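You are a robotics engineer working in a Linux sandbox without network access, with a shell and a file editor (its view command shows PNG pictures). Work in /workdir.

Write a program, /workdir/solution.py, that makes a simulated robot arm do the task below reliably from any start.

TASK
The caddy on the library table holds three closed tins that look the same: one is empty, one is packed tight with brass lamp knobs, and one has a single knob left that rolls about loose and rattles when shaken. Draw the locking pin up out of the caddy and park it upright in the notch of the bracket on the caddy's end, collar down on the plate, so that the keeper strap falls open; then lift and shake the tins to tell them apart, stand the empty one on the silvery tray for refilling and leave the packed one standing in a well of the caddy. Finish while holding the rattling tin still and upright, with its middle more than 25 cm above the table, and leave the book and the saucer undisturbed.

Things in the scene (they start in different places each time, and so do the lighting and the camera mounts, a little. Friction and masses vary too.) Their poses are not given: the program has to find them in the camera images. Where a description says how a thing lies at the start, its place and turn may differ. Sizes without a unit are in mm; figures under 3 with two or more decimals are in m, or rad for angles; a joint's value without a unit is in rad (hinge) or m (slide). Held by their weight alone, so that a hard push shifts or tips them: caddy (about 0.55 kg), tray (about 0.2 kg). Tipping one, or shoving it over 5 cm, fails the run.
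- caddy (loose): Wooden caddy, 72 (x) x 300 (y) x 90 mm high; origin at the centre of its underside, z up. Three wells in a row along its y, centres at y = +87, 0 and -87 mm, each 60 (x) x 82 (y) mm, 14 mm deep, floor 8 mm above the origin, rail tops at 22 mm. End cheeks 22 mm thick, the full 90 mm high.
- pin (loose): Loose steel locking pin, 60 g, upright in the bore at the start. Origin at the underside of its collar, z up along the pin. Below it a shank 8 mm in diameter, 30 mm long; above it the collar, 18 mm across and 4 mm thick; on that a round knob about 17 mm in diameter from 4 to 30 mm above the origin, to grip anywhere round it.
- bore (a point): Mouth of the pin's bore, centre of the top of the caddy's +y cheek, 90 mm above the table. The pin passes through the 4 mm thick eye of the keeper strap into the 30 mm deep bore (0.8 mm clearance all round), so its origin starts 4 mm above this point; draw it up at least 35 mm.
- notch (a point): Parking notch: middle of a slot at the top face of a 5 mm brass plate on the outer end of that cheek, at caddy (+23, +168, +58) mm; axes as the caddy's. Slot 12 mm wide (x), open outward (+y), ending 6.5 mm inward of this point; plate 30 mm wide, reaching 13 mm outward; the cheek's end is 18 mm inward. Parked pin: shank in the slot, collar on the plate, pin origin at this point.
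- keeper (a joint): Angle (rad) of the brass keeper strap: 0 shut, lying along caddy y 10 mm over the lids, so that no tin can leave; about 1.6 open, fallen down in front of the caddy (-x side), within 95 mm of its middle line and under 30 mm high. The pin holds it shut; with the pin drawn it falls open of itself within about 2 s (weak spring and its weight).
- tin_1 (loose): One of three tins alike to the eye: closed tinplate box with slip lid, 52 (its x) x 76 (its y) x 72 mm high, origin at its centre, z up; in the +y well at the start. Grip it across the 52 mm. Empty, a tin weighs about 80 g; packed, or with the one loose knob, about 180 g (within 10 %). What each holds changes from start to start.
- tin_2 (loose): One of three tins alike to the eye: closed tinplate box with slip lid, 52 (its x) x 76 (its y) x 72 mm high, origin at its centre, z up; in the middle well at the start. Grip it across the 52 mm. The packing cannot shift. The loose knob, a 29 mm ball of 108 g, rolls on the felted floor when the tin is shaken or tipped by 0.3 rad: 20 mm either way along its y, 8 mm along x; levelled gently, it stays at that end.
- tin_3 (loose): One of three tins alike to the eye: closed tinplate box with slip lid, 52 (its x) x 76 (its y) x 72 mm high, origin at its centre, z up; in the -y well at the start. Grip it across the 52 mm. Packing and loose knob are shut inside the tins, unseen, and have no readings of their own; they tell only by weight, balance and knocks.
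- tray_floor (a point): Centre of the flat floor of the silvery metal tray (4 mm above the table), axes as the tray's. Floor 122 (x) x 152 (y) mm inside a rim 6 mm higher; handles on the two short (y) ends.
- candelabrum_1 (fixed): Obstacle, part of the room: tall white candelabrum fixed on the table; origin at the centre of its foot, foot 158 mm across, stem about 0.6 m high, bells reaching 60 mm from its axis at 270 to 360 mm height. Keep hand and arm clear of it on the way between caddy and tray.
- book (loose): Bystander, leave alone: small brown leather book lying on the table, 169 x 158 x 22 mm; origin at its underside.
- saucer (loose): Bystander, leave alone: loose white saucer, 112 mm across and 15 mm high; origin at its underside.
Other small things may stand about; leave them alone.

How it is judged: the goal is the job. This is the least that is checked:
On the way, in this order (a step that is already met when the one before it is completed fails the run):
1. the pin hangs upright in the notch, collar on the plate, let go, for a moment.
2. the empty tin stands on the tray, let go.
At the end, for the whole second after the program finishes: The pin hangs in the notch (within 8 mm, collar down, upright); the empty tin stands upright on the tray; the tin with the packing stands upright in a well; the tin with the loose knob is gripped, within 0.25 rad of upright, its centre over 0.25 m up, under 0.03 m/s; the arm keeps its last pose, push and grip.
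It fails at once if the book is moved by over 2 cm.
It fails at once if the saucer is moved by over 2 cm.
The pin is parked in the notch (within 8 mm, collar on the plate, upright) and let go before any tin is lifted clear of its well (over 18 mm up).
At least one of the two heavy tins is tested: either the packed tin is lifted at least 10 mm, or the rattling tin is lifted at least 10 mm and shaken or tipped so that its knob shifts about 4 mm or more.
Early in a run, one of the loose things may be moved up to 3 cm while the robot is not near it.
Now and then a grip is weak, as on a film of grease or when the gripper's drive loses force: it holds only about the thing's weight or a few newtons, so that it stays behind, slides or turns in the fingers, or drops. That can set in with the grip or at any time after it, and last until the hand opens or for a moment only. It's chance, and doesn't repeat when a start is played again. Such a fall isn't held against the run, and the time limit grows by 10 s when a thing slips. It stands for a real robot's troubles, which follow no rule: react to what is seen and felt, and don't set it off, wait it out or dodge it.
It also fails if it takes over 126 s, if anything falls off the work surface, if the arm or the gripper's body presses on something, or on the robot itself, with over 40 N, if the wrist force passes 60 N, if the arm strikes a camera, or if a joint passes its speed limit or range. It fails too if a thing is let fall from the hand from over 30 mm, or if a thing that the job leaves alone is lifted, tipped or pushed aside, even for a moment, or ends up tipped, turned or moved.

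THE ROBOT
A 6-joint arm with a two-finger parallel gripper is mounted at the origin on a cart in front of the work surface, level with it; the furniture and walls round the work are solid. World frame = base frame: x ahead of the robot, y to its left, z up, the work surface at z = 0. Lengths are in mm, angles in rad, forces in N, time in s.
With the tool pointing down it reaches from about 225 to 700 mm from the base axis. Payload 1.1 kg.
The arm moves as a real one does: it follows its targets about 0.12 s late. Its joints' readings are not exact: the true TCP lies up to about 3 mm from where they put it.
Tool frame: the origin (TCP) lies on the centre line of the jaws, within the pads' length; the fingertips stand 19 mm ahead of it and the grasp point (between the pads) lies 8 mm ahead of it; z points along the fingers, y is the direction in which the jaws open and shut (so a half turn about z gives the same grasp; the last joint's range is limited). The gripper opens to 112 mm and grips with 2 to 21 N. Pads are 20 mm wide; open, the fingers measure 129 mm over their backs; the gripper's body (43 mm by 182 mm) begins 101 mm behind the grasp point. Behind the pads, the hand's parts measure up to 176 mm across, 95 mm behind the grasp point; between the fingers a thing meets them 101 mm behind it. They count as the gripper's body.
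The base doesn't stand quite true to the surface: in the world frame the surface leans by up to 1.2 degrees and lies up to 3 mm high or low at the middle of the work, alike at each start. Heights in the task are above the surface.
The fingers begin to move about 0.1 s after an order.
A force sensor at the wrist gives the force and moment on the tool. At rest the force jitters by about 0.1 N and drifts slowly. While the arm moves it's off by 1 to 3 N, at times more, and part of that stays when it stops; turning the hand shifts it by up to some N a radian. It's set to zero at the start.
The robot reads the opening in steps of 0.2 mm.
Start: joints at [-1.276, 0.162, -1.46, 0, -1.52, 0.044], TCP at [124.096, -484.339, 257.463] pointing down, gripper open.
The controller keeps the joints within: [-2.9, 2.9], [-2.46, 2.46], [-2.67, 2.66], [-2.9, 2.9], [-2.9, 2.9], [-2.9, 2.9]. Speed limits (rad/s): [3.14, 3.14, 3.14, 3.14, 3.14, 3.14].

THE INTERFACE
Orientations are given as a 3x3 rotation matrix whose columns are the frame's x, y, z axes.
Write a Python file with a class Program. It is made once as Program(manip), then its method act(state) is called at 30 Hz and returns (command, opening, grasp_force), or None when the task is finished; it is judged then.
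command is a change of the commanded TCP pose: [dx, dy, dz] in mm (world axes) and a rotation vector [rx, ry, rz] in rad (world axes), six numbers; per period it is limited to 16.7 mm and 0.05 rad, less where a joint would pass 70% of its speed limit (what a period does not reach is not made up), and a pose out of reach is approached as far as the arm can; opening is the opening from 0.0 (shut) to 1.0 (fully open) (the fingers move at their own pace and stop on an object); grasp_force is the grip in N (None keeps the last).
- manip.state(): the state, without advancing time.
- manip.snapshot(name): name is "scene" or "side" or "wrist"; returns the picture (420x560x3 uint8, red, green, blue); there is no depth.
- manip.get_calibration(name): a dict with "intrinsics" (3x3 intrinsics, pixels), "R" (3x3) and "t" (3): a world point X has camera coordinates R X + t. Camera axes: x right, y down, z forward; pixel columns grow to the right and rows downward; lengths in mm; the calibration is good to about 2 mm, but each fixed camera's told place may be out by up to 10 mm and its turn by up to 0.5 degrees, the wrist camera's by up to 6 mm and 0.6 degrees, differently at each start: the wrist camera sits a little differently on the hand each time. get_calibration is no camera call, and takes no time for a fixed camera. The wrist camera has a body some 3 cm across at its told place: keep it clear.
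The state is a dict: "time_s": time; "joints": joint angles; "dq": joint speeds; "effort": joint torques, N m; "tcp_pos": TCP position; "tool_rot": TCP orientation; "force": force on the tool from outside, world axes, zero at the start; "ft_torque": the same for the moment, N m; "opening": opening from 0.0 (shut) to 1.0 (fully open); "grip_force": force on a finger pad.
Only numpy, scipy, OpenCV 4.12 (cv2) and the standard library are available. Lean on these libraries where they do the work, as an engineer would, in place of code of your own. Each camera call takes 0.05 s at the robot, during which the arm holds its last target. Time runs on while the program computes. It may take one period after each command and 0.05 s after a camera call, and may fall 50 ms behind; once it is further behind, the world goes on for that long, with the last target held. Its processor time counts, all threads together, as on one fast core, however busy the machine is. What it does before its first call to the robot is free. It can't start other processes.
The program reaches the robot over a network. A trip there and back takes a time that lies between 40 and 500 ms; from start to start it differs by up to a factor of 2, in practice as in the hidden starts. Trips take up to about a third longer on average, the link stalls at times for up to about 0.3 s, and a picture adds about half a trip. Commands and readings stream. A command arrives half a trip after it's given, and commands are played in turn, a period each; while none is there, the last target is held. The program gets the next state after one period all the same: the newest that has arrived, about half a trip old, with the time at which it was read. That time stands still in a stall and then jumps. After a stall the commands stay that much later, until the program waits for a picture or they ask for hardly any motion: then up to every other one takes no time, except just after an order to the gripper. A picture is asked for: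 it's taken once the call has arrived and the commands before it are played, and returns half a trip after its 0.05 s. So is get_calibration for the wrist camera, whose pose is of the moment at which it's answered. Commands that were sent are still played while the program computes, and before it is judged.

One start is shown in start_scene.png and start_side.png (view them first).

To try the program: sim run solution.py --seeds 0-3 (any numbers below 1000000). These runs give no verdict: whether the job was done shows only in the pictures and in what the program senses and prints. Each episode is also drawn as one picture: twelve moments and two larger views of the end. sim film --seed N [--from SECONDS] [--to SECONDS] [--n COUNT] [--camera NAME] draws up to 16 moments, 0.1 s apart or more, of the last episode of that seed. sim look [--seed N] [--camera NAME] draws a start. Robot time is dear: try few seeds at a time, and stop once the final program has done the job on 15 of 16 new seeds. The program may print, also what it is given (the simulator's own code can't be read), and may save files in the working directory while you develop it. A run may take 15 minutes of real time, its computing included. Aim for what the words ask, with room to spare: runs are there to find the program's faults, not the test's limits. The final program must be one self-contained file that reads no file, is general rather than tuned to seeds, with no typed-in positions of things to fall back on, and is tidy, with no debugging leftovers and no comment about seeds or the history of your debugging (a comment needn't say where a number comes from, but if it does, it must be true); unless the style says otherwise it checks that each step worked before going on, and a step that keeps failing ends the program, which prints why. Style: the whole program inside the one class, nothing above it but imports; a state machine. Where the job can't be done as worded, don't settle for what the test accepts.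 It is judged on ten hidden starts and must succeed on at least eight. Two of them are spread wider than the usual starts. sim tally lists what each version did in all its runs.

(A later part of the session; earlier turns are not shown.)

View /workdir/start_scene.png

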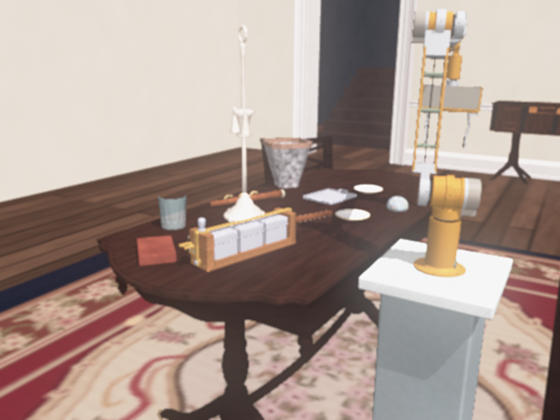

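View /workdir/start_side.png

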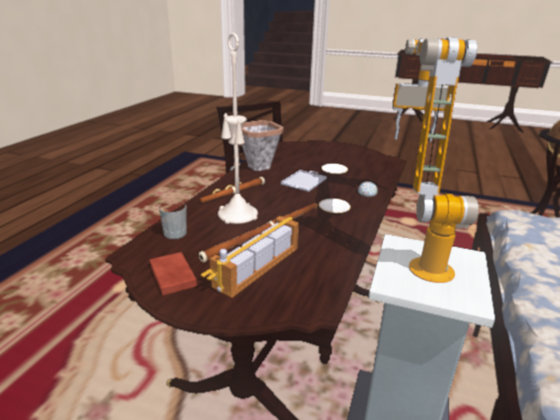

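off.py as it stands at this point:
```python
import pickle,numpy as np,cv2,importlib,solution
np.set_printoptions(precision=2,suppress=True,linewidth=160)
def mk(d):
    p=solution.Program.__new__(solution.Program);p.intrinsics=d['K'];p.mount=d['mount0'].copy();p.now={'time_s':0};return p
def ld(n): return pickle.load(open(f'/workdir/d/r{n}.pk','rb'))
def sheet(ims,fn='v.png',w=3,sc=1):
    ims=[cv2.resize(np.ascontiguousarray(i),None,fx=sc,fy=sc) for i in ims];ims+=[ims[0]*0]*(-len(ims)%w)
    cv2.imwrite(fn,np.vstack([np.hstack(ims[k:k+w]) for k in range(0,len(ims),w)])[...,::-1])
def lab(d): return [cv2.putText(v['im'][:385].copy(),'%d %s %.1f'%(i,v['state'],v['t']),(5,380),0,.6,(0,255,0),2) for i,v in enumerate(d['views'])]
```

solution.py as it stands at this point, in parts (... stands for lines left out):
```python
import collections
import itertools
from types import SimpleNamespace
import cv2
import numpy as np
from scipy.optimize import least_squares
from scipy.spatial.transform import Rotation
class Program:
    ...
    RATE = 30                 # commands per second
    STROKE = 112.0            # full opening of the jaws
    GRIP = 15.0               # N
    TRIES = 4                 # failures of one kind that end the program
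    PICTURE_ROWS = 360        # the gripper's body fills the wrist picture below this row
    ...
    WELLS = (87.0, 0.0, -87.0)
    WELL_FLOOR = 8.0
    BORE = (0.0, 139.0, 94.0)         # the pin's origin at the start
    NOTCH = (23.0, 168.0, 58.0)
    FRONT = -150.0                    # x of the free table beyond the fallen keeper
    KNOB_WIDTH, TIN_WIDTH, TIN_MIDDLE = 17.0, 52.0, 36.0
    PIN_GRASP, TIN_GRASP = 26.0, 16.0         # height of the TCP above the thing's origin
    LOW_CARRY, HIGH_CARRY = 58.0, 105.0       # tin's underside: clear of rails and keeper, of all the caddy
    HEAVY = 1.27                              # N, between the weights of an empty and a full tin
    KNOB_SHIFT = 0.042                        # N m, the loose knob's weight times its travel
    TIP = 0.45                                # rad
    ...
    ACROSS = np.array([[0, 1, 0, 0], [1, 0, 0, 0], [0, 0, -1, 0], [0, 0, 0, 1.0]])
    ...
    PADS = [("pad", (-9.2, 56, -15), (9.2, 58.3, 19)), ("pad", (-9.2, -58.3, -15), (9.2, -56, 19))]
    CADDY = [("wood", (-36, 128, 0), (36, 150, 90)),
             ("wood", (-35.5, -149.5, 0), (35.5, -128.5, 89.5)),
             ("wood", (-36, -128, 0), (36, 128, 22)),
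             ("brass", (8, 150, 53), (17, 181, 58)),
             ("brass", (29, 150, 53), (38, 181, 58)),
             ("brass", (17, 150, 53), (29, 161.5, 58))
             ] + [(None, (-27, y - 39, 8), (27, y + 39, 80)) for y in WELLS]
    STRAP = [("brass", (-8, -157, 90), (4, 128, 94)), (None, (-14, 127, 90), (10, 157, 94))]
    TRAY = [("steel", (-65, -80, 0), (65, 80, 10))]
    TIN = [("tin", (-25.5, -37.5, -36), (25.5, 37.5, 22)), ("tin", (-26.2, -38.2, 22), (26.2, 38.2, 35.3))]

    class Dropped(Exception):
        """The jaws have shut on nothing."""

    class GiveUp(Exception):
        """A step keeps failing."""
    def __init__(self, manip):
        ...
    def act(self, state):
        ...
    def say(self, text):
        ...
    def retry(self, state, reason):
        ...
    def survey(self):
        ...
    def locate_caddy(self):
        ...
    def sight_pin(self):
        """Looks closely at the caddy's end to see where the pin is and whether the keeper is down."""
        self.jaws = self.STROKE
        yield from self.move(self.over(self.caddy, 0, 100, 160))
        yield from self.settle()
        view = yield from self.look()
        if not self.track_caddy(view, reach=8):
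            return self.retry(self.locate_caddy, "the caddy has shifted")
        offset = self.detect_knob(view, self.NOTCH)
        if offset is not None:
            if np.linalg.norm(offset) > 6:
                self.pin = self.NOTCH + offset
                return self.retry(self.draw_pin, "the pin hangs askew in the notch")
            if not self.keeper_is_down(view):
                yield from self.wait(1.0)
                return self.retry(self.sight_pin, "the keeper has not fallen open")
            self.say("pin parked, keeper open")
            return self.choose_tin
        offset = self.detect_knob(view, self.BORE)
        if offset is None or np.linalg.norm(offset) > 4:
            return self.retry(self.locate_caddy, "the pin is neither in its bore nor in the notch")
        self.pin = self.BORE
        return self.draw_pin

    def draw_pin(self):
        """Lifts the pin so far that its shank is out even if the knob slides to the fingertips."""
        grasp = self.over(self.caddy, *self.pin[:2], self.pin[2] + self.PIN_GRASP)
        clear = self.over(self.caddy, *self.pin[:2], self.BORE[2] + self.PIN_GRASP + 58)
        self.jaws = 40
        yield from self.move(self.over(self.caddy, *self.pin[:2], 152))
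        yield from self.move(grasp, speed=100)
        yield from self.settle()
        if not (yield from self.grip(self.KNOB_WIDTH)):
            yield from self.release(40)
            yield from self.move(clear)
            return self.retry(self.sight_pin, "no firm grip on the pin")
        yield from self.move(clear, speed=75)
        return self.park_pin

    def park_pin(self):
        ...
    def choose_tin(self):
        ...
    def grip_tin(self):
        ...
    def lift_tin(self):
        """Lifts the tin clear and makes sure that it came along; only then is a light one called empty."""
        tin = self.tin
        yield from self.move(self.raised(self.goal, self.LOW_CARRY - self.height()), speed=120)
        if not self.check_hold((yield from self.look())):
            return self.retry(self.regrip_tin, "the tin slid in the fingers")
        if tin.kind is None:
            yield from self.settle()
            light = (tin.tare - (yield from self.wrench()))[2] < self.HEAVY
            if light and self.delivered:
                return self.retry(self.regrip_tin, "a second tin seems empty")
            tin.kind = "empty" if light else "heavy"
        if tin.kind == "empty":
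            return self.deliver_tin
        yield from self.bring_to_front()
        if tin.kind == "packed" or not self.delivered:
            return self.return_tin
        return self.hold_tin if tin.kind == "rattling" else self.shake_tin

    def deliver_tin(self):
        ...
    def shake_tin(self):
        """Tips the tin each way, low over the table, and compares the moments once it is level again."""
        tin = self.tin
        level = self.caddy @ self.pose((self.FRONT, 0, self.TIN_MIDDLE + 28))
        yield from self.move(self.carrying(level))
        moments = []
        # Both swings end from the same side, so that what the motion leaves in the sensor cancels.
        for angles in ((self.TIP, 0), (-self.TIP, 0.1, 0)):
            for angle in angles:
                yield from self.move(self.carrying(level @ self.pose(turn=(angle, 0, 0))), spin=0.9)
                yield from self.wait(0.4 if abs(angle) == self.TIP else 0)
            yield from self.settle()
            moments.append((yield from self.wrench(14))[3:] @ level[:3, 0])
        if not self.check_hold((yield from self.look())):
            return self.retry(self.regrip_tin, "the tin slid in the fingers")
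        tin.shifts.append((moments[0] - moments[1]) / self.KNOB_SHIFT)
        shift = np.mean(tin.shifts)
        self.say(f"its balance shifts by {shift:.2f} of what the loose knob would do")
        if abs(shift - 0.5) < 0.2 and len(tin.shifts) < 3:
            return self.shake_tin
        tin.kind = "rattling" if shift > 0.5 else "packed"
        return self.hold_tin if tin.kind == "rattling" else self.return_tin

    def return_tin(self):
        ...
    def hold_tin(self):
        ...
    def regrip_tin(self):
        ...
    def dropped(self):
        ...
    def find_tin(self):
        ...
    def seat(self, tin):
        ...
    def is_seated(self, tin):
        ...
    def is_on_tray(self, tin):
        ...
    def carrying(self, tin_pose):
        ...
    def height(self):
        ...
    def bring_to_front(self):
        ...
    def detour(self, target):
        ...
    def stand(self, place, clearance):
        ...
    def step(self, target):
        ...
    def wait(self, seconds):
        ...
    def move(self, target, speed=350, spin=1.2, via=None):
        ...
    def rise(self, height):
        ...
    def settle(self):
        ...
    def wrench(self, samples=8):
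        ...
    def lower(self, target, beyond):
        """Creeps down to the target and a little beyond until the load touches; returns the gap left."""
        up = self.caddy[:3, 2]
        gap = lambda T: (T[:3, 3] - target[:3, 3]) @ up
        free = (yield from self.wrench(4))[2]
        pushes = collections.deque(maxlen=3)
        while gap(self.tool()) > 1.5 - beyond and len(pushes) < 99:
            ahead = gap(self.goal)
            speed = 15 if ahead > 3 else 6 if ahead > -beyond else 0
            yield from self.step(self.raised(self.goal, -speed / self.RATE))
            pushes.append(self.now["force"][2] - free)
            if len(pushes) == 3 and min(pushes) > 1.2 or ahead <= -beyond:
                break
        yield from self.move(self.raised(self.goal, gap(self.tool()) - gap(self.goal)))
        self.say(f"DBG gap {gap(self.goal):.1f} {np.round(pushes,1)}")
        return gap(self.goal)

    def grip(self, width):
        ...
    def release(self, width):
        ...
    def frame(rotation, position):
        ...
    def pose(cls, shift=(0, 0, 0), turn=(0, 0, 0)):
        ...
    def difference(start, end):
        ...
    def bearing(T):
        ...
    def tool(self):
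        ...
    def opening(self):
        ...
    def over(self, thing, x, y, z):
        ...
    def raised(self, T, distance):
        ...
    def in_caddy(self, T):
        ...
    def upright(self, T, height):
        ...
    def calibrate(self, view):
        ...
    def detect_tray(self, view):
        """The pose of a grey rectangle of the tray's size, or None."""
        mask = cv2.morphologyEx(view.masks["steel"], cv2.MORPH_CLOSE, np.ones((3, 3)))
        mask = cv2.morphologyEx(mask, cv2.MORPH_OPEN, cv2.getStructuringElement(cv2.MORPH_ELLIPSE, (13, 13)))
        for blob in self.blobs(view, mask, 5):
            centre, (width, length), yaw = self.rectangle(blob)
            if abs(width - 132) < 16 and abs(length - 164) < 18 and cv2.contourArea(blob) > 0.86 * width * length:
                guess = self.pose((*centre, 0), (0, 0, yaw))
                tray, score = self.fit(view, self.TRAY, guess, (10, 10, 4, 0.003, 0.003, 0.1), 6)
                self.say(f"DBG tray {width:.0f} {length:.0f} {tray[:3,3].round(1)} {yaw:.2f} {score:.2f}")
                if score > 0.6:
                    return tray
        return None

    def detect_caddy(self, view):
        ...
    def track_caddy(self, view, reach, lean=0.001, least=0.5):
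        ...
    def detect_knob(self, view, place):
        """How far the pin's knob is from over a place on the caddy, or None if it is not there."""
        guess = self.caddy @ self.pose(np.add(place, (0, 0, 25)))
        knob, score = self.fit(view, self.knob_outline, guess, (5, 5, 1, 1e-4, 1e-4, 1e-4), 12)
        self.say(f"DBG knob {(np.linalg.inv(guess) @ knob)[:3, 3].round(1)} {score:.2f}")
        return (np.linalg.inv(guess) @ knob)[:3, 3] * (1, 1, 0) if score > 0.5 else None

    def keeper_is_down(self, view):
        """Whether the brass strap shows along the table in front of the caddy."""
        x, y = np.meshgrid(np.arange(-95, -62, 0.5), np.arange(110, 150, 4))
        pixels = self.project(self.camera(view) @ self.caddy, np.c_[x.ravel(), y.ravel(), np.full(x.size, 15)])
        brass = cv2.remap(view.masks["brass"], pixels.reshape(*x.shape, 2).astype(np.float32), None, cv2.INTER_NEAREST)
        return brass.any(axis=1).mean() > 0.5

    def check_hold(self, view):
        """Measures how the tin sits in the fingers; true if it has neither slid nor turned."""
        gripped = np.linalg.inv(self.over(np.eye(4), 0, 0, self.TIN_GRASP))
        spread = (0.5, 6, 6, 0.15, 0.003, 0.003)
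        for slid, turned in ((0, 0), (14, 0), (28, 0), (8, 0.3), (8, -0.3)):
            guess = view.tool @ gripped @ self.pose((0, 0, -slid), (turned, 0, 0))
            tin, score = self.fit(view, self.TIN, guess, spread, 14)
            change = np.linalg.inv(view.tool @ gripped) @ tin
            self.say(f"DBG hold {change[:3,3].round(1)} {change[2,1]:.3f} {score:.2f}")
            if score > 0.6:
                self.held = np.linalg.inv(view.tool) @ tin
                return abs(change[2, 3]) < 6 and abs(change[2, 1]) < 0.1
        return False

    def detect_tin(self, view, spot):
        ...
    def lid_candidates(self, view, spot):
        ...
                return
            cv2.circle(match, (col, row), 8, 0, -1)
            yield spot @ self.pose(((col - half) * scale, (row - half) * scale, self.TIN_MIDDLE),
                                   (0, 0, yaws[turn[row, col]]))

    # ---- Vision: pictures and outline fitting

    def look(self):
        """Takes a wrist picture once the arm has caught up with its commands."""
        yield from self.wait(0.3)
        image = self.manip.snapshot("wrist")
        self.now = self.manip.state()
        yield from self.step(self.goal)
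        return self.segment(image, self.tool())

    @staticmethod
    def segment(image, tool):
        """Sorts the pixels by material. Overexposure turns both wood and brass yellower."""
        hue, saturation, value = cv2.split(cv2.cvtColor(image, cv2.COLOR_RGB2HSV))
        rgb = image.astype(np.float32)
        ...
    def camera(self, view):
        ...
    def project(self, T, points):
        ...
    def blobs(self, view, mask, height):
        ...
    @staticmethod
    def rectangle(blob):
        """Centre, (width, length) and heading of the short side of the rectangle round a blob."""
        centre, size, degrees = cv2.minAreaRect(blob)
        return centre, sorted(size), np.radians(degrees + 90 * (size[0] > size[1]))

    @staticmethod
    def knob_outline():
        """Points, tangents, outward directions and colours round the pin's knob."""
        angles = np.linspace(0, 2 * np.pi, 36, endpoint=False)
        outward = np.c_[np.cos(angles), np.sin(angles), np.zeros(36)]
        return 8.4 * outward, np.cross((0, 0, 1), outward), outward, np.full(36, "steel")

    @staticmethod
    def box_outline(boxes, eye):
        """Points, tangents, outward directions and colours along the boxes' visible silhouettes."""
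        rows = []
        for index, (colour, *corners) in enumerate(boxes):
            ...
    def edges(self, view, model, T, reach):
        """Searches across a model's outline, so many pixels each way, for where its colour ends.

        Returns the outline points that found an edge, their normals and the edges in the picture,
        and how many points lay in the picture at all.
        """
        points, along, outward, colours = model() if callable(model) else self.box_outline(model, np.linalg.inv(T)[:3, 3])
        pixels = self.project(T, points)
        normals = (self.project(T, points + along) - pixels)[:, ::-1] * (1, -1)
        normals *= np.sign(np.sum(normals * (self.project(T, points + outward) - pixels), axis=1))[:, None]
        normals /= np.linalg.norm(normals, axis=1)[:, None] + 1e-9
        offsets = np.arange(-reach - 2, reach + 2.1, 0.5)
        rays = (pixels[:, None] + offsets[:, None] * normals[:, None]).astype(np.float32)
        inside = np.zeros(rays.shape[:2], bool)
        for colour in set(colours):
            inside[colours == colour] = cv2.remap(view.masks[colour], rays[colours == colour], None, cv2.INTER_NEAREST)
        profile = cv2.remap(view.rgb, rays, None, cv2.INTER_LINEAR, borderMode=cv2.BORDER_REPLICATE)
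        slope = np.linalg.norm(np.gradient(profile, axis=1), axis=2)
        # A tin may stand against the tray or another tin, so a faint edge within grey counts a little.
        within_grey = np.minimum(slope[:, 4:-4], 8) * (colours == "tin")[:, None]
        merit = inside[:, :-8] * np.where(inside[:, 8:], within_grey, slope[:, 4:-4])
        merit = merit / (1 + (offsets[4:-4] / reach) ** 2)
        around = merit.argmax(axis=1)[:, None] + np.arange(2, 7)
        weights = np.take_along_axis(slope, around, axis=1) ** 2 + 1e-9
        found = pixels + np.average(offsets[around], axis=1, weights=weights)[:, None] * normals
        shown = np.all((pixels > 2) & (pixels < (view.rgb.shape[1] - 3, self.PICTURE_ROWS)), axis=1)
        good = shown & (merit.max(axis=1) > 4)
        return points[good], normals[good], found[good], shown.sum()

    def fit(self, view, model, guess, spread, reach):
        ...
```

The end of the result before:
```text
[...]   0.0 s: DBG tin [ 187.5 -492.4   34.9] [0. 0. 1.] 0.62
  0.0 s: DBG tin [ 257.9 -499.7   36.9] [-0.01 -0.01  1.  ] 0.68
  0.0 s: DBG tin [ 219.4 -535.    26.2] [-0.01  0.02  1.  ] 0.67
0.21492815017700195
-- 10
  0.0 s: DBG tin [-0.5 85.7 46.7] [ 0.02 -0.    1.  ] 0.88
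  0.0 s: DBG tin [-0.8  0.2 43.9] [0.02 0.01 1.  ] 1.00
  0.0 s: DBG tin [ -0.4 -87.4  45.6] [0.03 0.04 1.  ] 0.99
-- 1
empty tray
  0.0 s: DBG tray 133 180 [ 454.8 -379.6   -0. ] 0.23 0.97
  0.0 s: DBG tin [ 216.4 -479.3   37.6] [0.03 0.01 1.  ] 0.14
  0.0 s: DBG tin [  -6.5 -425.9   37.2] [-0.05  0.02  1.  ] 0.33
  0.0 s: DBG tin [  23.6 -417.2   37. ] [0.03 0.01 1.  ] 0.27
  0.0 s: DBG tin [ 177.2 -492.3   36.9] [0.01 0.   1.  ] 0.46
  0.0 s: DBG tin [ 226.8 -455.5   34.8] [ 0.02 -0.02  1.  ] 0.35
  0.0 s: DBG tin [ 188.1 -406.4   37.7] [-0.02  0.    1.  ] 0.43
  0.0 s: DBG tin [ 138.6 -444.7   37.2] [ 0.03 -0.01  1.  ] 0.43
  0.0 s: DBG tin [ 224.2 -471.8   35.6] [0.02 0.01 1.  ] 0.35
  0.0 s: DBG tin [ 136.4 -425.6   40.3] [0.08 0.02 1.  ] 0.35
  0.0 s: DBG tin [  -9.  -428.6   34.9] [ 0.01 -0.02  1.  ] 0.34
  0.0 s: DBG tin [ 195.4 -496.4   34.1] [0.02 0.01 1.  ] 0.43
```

```bash
cd /workdir; python3 - <<'E'
from off import *
d=ld(223276);p=mk(d);V=d['views'];P=p.pose
ims=[]
for i in (12,14,15,13):
  v=V[i];p.mount=v['mount'];w=p.segment(v['im'],v['tool'])
  G=v['tool']@np.linalg.inv(P((0,0,16))@p.ACROSS)
  T,s=p.fit(w,p.TIN[1:],G,(.5,5,.01,1e-4,.003,.003),8);D=np.linalg.inv(G)@T;print(i,D[:3,3],s)
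  C=p.camera(w)@T;pts,n,f,_=p.edges(w,p.TIN,C,4);res=-((p.project(C,pts)-f)*n).sum(1)*(pts@C[:3,:3].T+C[:3,3])[:,2]/297
  for name,k in dict(bottom=pts[:,2]<-30,back=(pts[:,1]<-38)&(pts[:,2]>30),lip=(pts[:,1]>38)&(pts[:,2]<30),Lf=(pts[:,0]<-26)&(pts[:,1]>10),Lb=(pts[:,0]<-26)&(pts[:,1]<-20),Rf=(pts[:,0]>26)&(pts[:,1]>10),Rb=(pts[:,0]>26)&(pts[:,1]<-20)).items(): print(name,k.sum(),np.round(np.median(res[k]),2),end='; ')
  print()
  # front creases
  col=v['im'][190:225,235:250].mean((1,2));print(col.round().astype(int))
  print(p.project(C,np.array([[0,38,36],[0,38,22],[0,38,-36.]]))[:,1]-190)
E
```

```text
12 [0.06 1.26 0.  ] 0.78125
bottom 12 -1.13; back 13 1.01; lip 13 0.19; Lf 7 -0.0; Lb 5 0.29; Rf 7 0.01; Rb 5 0.07; 
[141 141 143 144 144 145 144 139 197 212 137 144 148 150 151 156 172 200 224 230 233 235 238 240 241 241 241 241 241 241 241 241 242 228 213]
[16.46 10.31 -6.38]
14 [ 0.01 -1.43  0.  ] 0.78125
bottom 12 -1.22; back 13 0.95; lip 13 0.35; Lf 7 -0.23; Lb 5 0.81; Rf 7 0.16; Rb 5 -0.29; 
[106 147 144 144 144 143 144 146 146 146 146 142 142 202 214 139 146 149 150 151 153 165 193 220 231 233 236 239 242 243 243 243 243 243 243]
[22.33 15.65 -2.47]
15 [ 0.03 -1.77  0.  ] 0.734375
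bottom 12 -1.24; back 13 1.17; lip 13 0.25; Lf 7 -0.1; Lb 5 0.76; Rf 7 0.15; Rb 5 -0.12; 
[137 132 128 128 128 127 127 129 130 130 131 130 124 135 184 184 124 130 133 134 134 136 146 170 195 212 216 219 223 226 228 228 228 228 228]
[23.06 16.32 -1.98]
13 [ 0.07 -0.18  0.  ] 0.75
bottom 12 -2.72; back 4 1.73; lip 13 0.1; Lf 7 -0.2; Lb 5 0.79; Rf 7 0.1; Rb 5 -0.2; 
[167 142 143 144 144 143 144 146 146 146 148 146 147 204 213 139 146 150 152 153 153 165 183 212 232 234 237 239 242 243 243 243 243 243 243]
[19.6  13.16 -4.29]
```

```bash
cd /workdir; python3 - <<'E'
import re
s=open('solution.py').read()
s=s.replace('''TIN = [("tin", (-25.5, -37.5, -36), (25.5, 37.5, 22)), ("tin", (-26.2, -38.2, 22), (26.2, 38.2, 35.3))]''','''TIN = [("tin", (-25.2, -36.8, -36), (25.2, 36.8, 22)), ("tin", (-26.3, -38.6, 22), (26.3, 38.6, 35.5))]''')
s=s.replace('''    def knob_outline():
        """Points, tangents, outward directions and colours round the pin's knob."""
        angles = np.linspace(0, 2 * np.pi, 36, endpoint=False)
        outward = np.c_[np.cos(angles), np.sin(angles), np.zeros(36)]
        return 8.4 * outward, np.cross((0, 0, 1), outward), outward, np.full(36, "steel")
''','''    def pin_outline(eye):
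        """Points, tangents, outward directions and colours round the pin: collar near the eye, knob beyond."""
        angles = np.linspace(0, 2 * np.pi, 36, endpoint=False)
        outward = np.c_[np.cos(angles), np.sin(angles), np.zeros(36)]
        near = (outward @ eye > 14)[:, None]
        points = np.where(near, 9 * outward + (0, 0, 1), 8.3 * outward + (0, 0, 25))
        return points, np.cross((0, 0, 1), outward), outward, np.full(36, "steel")
''')
s=s.replace('''        points, along, outward, colours = model() if callable(model) else self.box_outline(model, np.linalg.inv(T)[:3, 3])
''','''        eye = np.linalg.inv(T)[:3, 3]
        points, along, outward, colours = model(eye) if callable(model) else self.box_outline(model, eye)
''')
s=s.replace('self.pose(np.add(place, (0, 0, 25)))','self.pose(place)').replace('self.knob_outline','self.pin_outline').replace('detect_knob','detect_pin')
s=s.replace("How far the pin's knob is from over a place","How far the upright pin is from a place")
s=s.replace('''        spread = (0.5, 6, 6, 0.15, 0.003, 0.003)
''','''        spread = (0.5, 6, 6, 0.05, 0.003, 0.003)
''')
open('solution.py','w').write(s)
E
python3 - <<'E'
from off import *
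d=ld(223276);p=mk(d);V=d['views'];P=p.pose
def W(i):
    v=V[i];p.mount=v['mount'];p.caddy=v['caddy'];print('--',i);return p.segment(v['im'],v['tool'])
for i in (3,9):
    w=W(i);p.track_caddy(w,8);p.detect_pin(w,p.BORE);p.detect_pin(w,p.NOTCH)
full=p.TIN
for i in range(11,17):
    w=W(i);p.TIN=full;p.check_hold(w);p.TIN=full[1:];p.check_hold(w)
E
```

```text
-- 3
  0.0 s: DBG caddy [470.2 145.9  -6.2] [ -0.85   0.68 -25.76] 0.84
  0.0 s: DBG knob [-2.1  0.4  0.3] 0.92
  0.0 s: DBG knob [ 0. -0.  0.] 0.00
-- 9
  0.0 s: DBG caddy [471.  145.7  -6.5] [ -0.88   0.66 -25.75] 0.86
  0.0 s: DBG knob [0. 0. 0.] 0.00
  0.0 s: DBG knob [0.8 3.3 0.1] 1.00
-- 11
  0.0 s: DBG hold [0.  1.8 0.5] -0.131 0.70
  0.0 s: DBG hold [ 0.   4.6 -0.2] -0.021 0.75
-- 12
  0.0 s: DBG hold [0.1 0.9 0.2] -0.006 0.97
  0.0 s: DBG hold [ 0.1  0.5 -0.1] -0.019 0.97
-- 13
  0.0 s: DBG hold [ 0.1 -1.3  0.3] -0.031 0.84
  0.0 s: DBG hold [ 0.   4.1 -0.2] -0.049 0.70
-- 14
  0.0 s: DBG hold [ 0.1 -1.2  0.9] -0.027 0.97
  0.0 s: DBG hold [ 0.1 -2.   0.2] -0.051 0.95
-- 15
  0.0 s: DBG hold [ 0.2 -1.6  1.1] -0.026 0.96
  0.0 s: DBG hold [ 0.1 -2.   0.3] -0.039 0.94
-- 16
  0.0 s: DBG hold [ 0.2 -1.8  0.3] -0.015 0.83
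  0.0 s: DBG hold [ 0.2 -2.   0.1] -0.023 0.84
```

```bash
cd /workdir; cat > ed.py <<'E'
def edit(*pairs,f='solution.py'):
    s=open(f).read()
    for a,b in zip(pairs[::2],pairs[1::2]):
        assert s.count(a)==1,(s.count(a),a)
        s=s.replace(a,b)
    open(f,'w').write(s)
E
python3 - <<'E'
from ed import edit
edit('''    def look(self):
        """Takes a wrist picture once the arm has caught up with its commands."""
        yield from self.wait(0.3)
        image = self.manip.snapshot("wrist")
        self.now = self.manip.state()
        yield from self.step(self.goal)
        return self.segment(image, self.tool())
''','''    def look(self, exact=False):
        """Takes a wrist picture. An exact look waits for rest, and also cancels any drift of the goal."""
        if exact:
            yield from self.settle()
        yield from self.wait(0.3)
        image = self.manip.snapshot("wrist")
        self.now = self.manip.state()
        view = self.segment(image, self.tool())
        if exact:
            self.goal = view.tool
        yield from self.step(self.goal)
        return view
''',
'''        yield from self.settle()
        view = yield from self.look()
''','''        view = yield from self.look(exact=True)
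''',
'''        yield from self.settle()
        self.track_caddy((yield from self.look()), reach=4''','''        self.track_caddy((yield from self.look(exact=True)), reach=4''',
'''        while gap(self.tool()) > 1.5 - beyond and len(pushes) < 99:
            ahead = gap(self.goal)
            speed = 15 if ahead > 3 else 6 if ahead > -beyond else 0
            yield from self.step(self.raised(self.goal, -speed / self.RATE))
            pushes.append(self.now["force"][2] - free)
            if len(pushes) == 3 and min(pushes) > 1.2 or ahead <= -beyond:
                break
''','''        while gap(self.goal) > -beyond and min(pushes) < 1.2:
            speed = 15 if gap(self.goal) > 3 else 6
            yield from self.step(self.raised(self.goal, -speed / self.RATE))
            pushes.append(self.now["force"][2] - free)
''','collections.deque(maxlen=3)','collections.deque([0.0], maxlen=3)',
'''        mask = cv2.morphologyEx(view.masks["steel"], cv2.MORPH_CLOSE, np.ones((3, 3)))
        mask = cv2.morphologyEx(mask, cv2.MORPH_OPEN, cv2.getStructuringElement(cv2.MORPH_ELLIPSE, (13, 13)))
''','''        mask = cv2.morphologyEx(view.masks["steel"], cv2.MORPH_OPEN, cv2.getStructuringElement(cv2.MORPH_ELLIPSE, (13, 13)))
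''','abs(width - 132) < 16 and abs(length - 164) < 18 and cv2.contourArea(blob) > 0.86','112 < width < 152 and 142 < length < 200 and cv2.contourArea(blob) > 0.8',
'0.003, 0.003, 0.1), 6)','0.003, 0.003, 0.1), 10)',
'''    def check_hold(self, view):''','''    def check_hold(self, view, turn_limit=0.09):''',
'''                self.held = np.linalg.inv(view.tool) @ tin
                return abs(change[2, 3]) < 6 and abs(change[2, 1]) < 0.1
''','''                firm = abs(change[2, 3]) < 6 and abs(change[2, 1]) < turn_limit
                self.held = gripped @ (self.pose((0, change[1, 3], 0)) if firm else change)
                return firm
''',
'''        if not self.check_hold((yield from self.look())):
            return self.retry(self.regrip_tin, "the tin slid in the fingers")
        if tin.kind is None:''','''        # Here the caddy's cheek may hide the tin's lower edge, which makes its turn less certain.
        if not self.check_hold((yield from self.look()), turn_limit=0.2):
            return self.retry(self.regrip_tin, "the tin slid in the fingers")
        if tin.kind is None:''',
'''        yield from self.settle()
        yield from self.move(self.carrying(self.caddy @ self.pose((0, tin.well''','''        if not self.check_hold((yield from self.look(exact=True))):
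            return self.retry(self.regrip_tin, "the tin slid in the fingers")
        yield from self.move(self.carrying(self.caddy @ self.pose((self.FRONT, tin.well, above))))
        yield from self.move(self.carrying(self.caddy @ self.pose((0, tin.well''',
'''        yield from self.settle()
        if not self.check_hold((yield from self.look())):
            return self.retry(self.regrip_tin, "the tin slid in the fingers")
        self.say("holding''','''        if not self.check_hold((yield from self.look())):
            return self.retry(self.regrip_tin, "the tin slid in the fingers")
        self.say("holding''',
)
E
cat solution.py wrap.py > dev.py; sim run dev.py --seeds 0-1
```

```text
seed 0: stopped at 136.01 s: out of time (136.01 s, 0.12 s of it while the program computed)
  peaks (forces smoothed over 0.04 s; joint_speed as a share of its limit): {'wrist_N': 7.6, 'joint_speed': 0.42}
  printed:
      2.2 s: DBG pads [-2.62  1.59 -3.39] 1.00
      2.2 s: DBG tray 134 166 [ 459.2 -381.2   -4.7] 0.23 0.96
      2.2 s: DBG caddy? []
      4.1 s: DBG pads [-0.04  0.03 -0.14] 1.00
      4.1 s: DBG caddy? [0.94, 0.63]
      6.4 s: DBG pads [-0.07 -0.    0.03] 1.00
      6.4 s: DBG caddy? [0.97, 0.8]
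      6.4 s: DBG caddy [469.2 145.8  -6.9] [ -1.04   0.51 -25.8 ] 0.94
      9.0 s: DBG caddy [470.8 145.7  -5.4] [ -1.05   0.51 -25.83] 0.85
      9.0 s: DBG knob [-0.  0.  0.] 0.00
      9.0 s: DBG knob [-2.1  0.4  0.5] 0.94
     14.7 s: DBG caddy [470.1 145.5  -5.4] [ -1.06   0.5  -25.59] 0.37
     18.4 s: DBG gap 0.1 [1.5 1.8 2. ]
     21.6 s: DBG caddy [470.3 145.6  -4.8] [ -1.06   0.5  -25.63] 0.85
     21.6 s: DBG knob [0.  1.7 0.4] 1.00
     21.6 s: pin parked, keeper open
     23.2 s: DBG caddy [469.6 145.5  -6.4] [ -1.08   0.5  -25.53] 0.95
     27.4 s: tin from the well at +87 mm pulls 2.00 N
     30.9 s: DBG caddy [469.9 145.5  -6.3] [ -1.09   0.5  -25.55] 0.96
     35.0 s: tin from the well at +0 mm pulls 1.96 N
     38.2 s: DBG caddy [470.1 145.9  -6.1] [ -1.1    0.5  -25.54] 0.94
     42.3 s: tin from the well at -87 mm pulls 0.18 N
     44.1 s: the tin slipped out of the fingers; trying again
     45.4 s: DBG tin [  0.3 -87.8  41.8] [0.02 0.03 1.  ] 1.00
     45.4 s: the tin from the well at -87 mm must be taken again; trying again
     49.1 s: tin from the well at -87 mm pulls 0.75 N
     50.4 s: DBG hold [0.2 0.9 0.5] -0.022 0.99
     56.0 s: DBG hold [0.3 0.9 0.6] -0.022 0.95
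     56.0 s: DBG tray [ 458.2 -395.2    1.6] 0.83
     59.6 s: DBG gap 1.9 [1.4 1.8 2.1]
     62.2 s: DBG tin [ 219.8 -497.2   46.6] [0.06 0.03 1.  ] 0.88
     62.2 s: the empty tin stands on the tray
     65.4 s: DBG caddy [470.1 145.4  -6. ] [ -1.12   0.5  -25.79] 0.93
     69.8 s: DBG hold [0.1 0.8 0.2] -0.001 0.91
     79.5 s: DBG hold [0.1 0.7 0.3] -0.002 0.97
     79.5 s: its balance shifts by 0.39 of what the loose knob would do
     87.3 s: DBG hold [0.2 0.7 0.3] -0.002 0.97
     87.3 s: its balance shifts by 0.36 of what the loose knob would do
     95.3 s: DBG hold [0.1 0.7 0.3] -0.002 0.97
     95.3 s: its balance shifts by 0.45 of what the loose knob would do
     97.5 s: DBG hold [0.2 0.7 0.3] -0.002 0.97
    102.4 s: DBG gap -0.0 [1.5 2.  2.8]
    105.0 s: DBG tin [ 0.2 87.7 42.3] [0.01 0.01 1.  ] 1.00
    105.0 s: the packed tin is back in its well
    106.4 s: DBG caddy [469.9 145.7  -6.2] [ -1.13   0.5  -25.54] 0.94
    110.7 s: DBG hold [0.2 0.7 0.6] -0.024 0.99
    119.9 s: DBG hold [0.2 0.8 0.8] -0.020 0.96
    119.9 s: its balance shifts by 0.08 of what the loose knob would do
    121.6 s: DBG hold [0.2 0.8 0.8] -0.020 0.97
    /workdir/d/r229690.pk mount shift [ 2.6 -1.2  3.5]
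    126.6 s: DBG gap 0.1 [1.6 2.1 2.5]
    129.3 s: DBG tin [-0.2 -1.3 42.6] [0.03 0.04 1.  ] 1.00
    129.3 s: the packed tin is back in its well
    130.7 s: DBG caddy [469.8 145.3  -6.1] [ -1.14   0.5  -25.74] 0.95
    130.7 s: no tin rattles; trying again
    131.6 s: DBG caddy [469.8 145.7  -6.3] [ -1.16   0.5  -25.55] 0.95
    135.6 s: tin from the well at +87 mm pulls 1.81 N
seed 1: stopped at 136.01 s: out of time (136.01 s, 0.06 s of it while the program computed)
  peaks (forces smoothed over 0.04 s; joint_speed as a share of its limit): {'wrist_N': 8.04, 'joint_speed': 0.44}
  printed:
      2.4 s: DBG pads [-1.84 -4.06 -2.46] 1.00
      2.4 s: DBG tray 137 168 [ 488.6 -425.5   -5.5] 3.06 0.90
      2.4 s: DBG caddy? []
      4.3 s: DBG pads [-0.05  0.01 -0.01] 1.00
      4.3 s: DBG caddy? []
      6.3 s: DBG pads [ 0.   -0.01 -0.  ] 1.00
      6.3 s: DBG caddy? [0.91, 0.6]
      8.3 s: DBG pads [-0.09 -0.04  0.06] 0.83
      8.3 s: DBG caddy? []
      8.3 s: DBG caddy [447.3 224.8  -7.6] [-0.98  0.68 -9.45] 0.91
     10.9 s: DBG caddy [449.7 225.6  -6.6] [-0.99  0.67 -9.6 ] 0.75
     10.9 s: DBG knob [ 0. -0.  0.] 0.00
     10.9 s: DBG knob [-2.1  0.2  0.5] 0.94
     16.9 s: DBG caddy [451.1 224.9  -6.8] [-0.99  0.67 -9.28] 0.47
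     20.7 s: DBG gap 0.2 [1.4 1.6 1.8]
     24.2 s: DBG caddy [450.  225.1  -6.5] [-1.01  0.66 -9.64] 0.73
     24.2 s: DBG knob [0.2 1.7 0.2] 1.00
     24.2 s: pin parked, keeper open
     25.9 s: DBG caddy [449.9 225.1  -6.9] [-1.03  0.65 -9.62] 0.95
     30.4 s: tin from the well at +87 mm pulls 0.80 N
     31.7 s: DBG hold [0.5 1.4 0.7] -0.030 0.99
     38.2 s: DBG hold [0.3 1.1 0.1] -0.004 0.99
     38.2 s: DBG tray [ 508.9 -431.2    1.3] 0.97
     42.1 s: DBG gap 2.6 [1.3 1.3 2. ]
     44.9 s: DBG tin [ 163.2 -640.4   45.9] [0.08 0.04 1.  ] 0.97
     44.9 s: the empty tin stands on the tray
     48.6 s: DBG caddy [450.2 224.5  -6.8] [-1.04  0.63 -9.84] 0.94
     52.8 s: tin from the well at +0 mm pulls 1.95 N
     54.2 s: DBG hold [0.4 2.  0.4] -0.005 0.87
     63.8 s: DBG hold [0.3 1.9 0.3] -0.003 0.96
     63.8 s: its balance shifts by 0.48 of what the loose knob would do
     71.9 s: DBG hold [0.3 1.9 0.3] -0.003 0.96
     71.9 s: its balance shifts by 0.51 of what the loose knob would do
     80.0 s: DBG hold [0.3 1.9 0.3] -0.003 0.96
     80.0 s: its balance shifts by 0.47 of what the loose knob would do
     82.0 s: DBG hold [0.3 1.9 0.3] -0.003 0.96
     86.9 s: DBG gap -0.1 [1.4 1.8 2.1]
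     89.7 s: DBG tin [ 1.  -0.3 42.6] [0.01 0.03 1.  ] 1.00
     89.7 s: the packed tin is back in its well
     91.2 s: DBG caddy [449.6 225.1  -6.8] [-1.05  0.63 -9.73] 0.94
     95.6 s: tin from the well at -87 mm pulls 1.86 N
     97.0 s: DBG hold [0.3 1.5 0. ] -0.005 0.96
    106.6 s: DBG hold [ 0.3  1.2 -3.8] -0.010 0.97
    106.6 s: its balance shifts by 0.13 of what the loose knob would do
    108.9 s: DBG hold [ 0.3  1.2 -3.8] -0.010 0.96
    113.3 s: DBG gap 4.1 [2.1 2.6 3. ]
    116.2 s: DBG tin [  1.4 -86.3  42.8] [ 0.01 -0.01  1.  ] 1.00
    116.2 s: the packed tin is back in its well
    118.0 s: DBG caddy [450.4 223.7  -6.8] [-1.06  0.62 -9.81] 0.94
    118.0 s: no tin rattles; trying again
    119.0 s: DBG caddy [449.8 225.3  -6.9] [-1.07  0.61 -9.6 ] 0.93
    123.3 s: tin from the well at +0 mm pulls 1.81 N
    /workdir/d/r229495.pk mount shift [1.87 4.35 2.41]
    124.8 s: DBG hold [0.6 0.9 1. ] -0.022 0.81
    134.4 s: DBG hold [0.5 0.9 1.1] -0.021 0.99
    134.4 s: its balance shifts by 0.58 of what the loose knob would do
seed 0 drawn, picture: /workdir/pics/film_7_0.png
seed 1 drawn, picture: /workdir/pics/film_7_1.png
2 run
```

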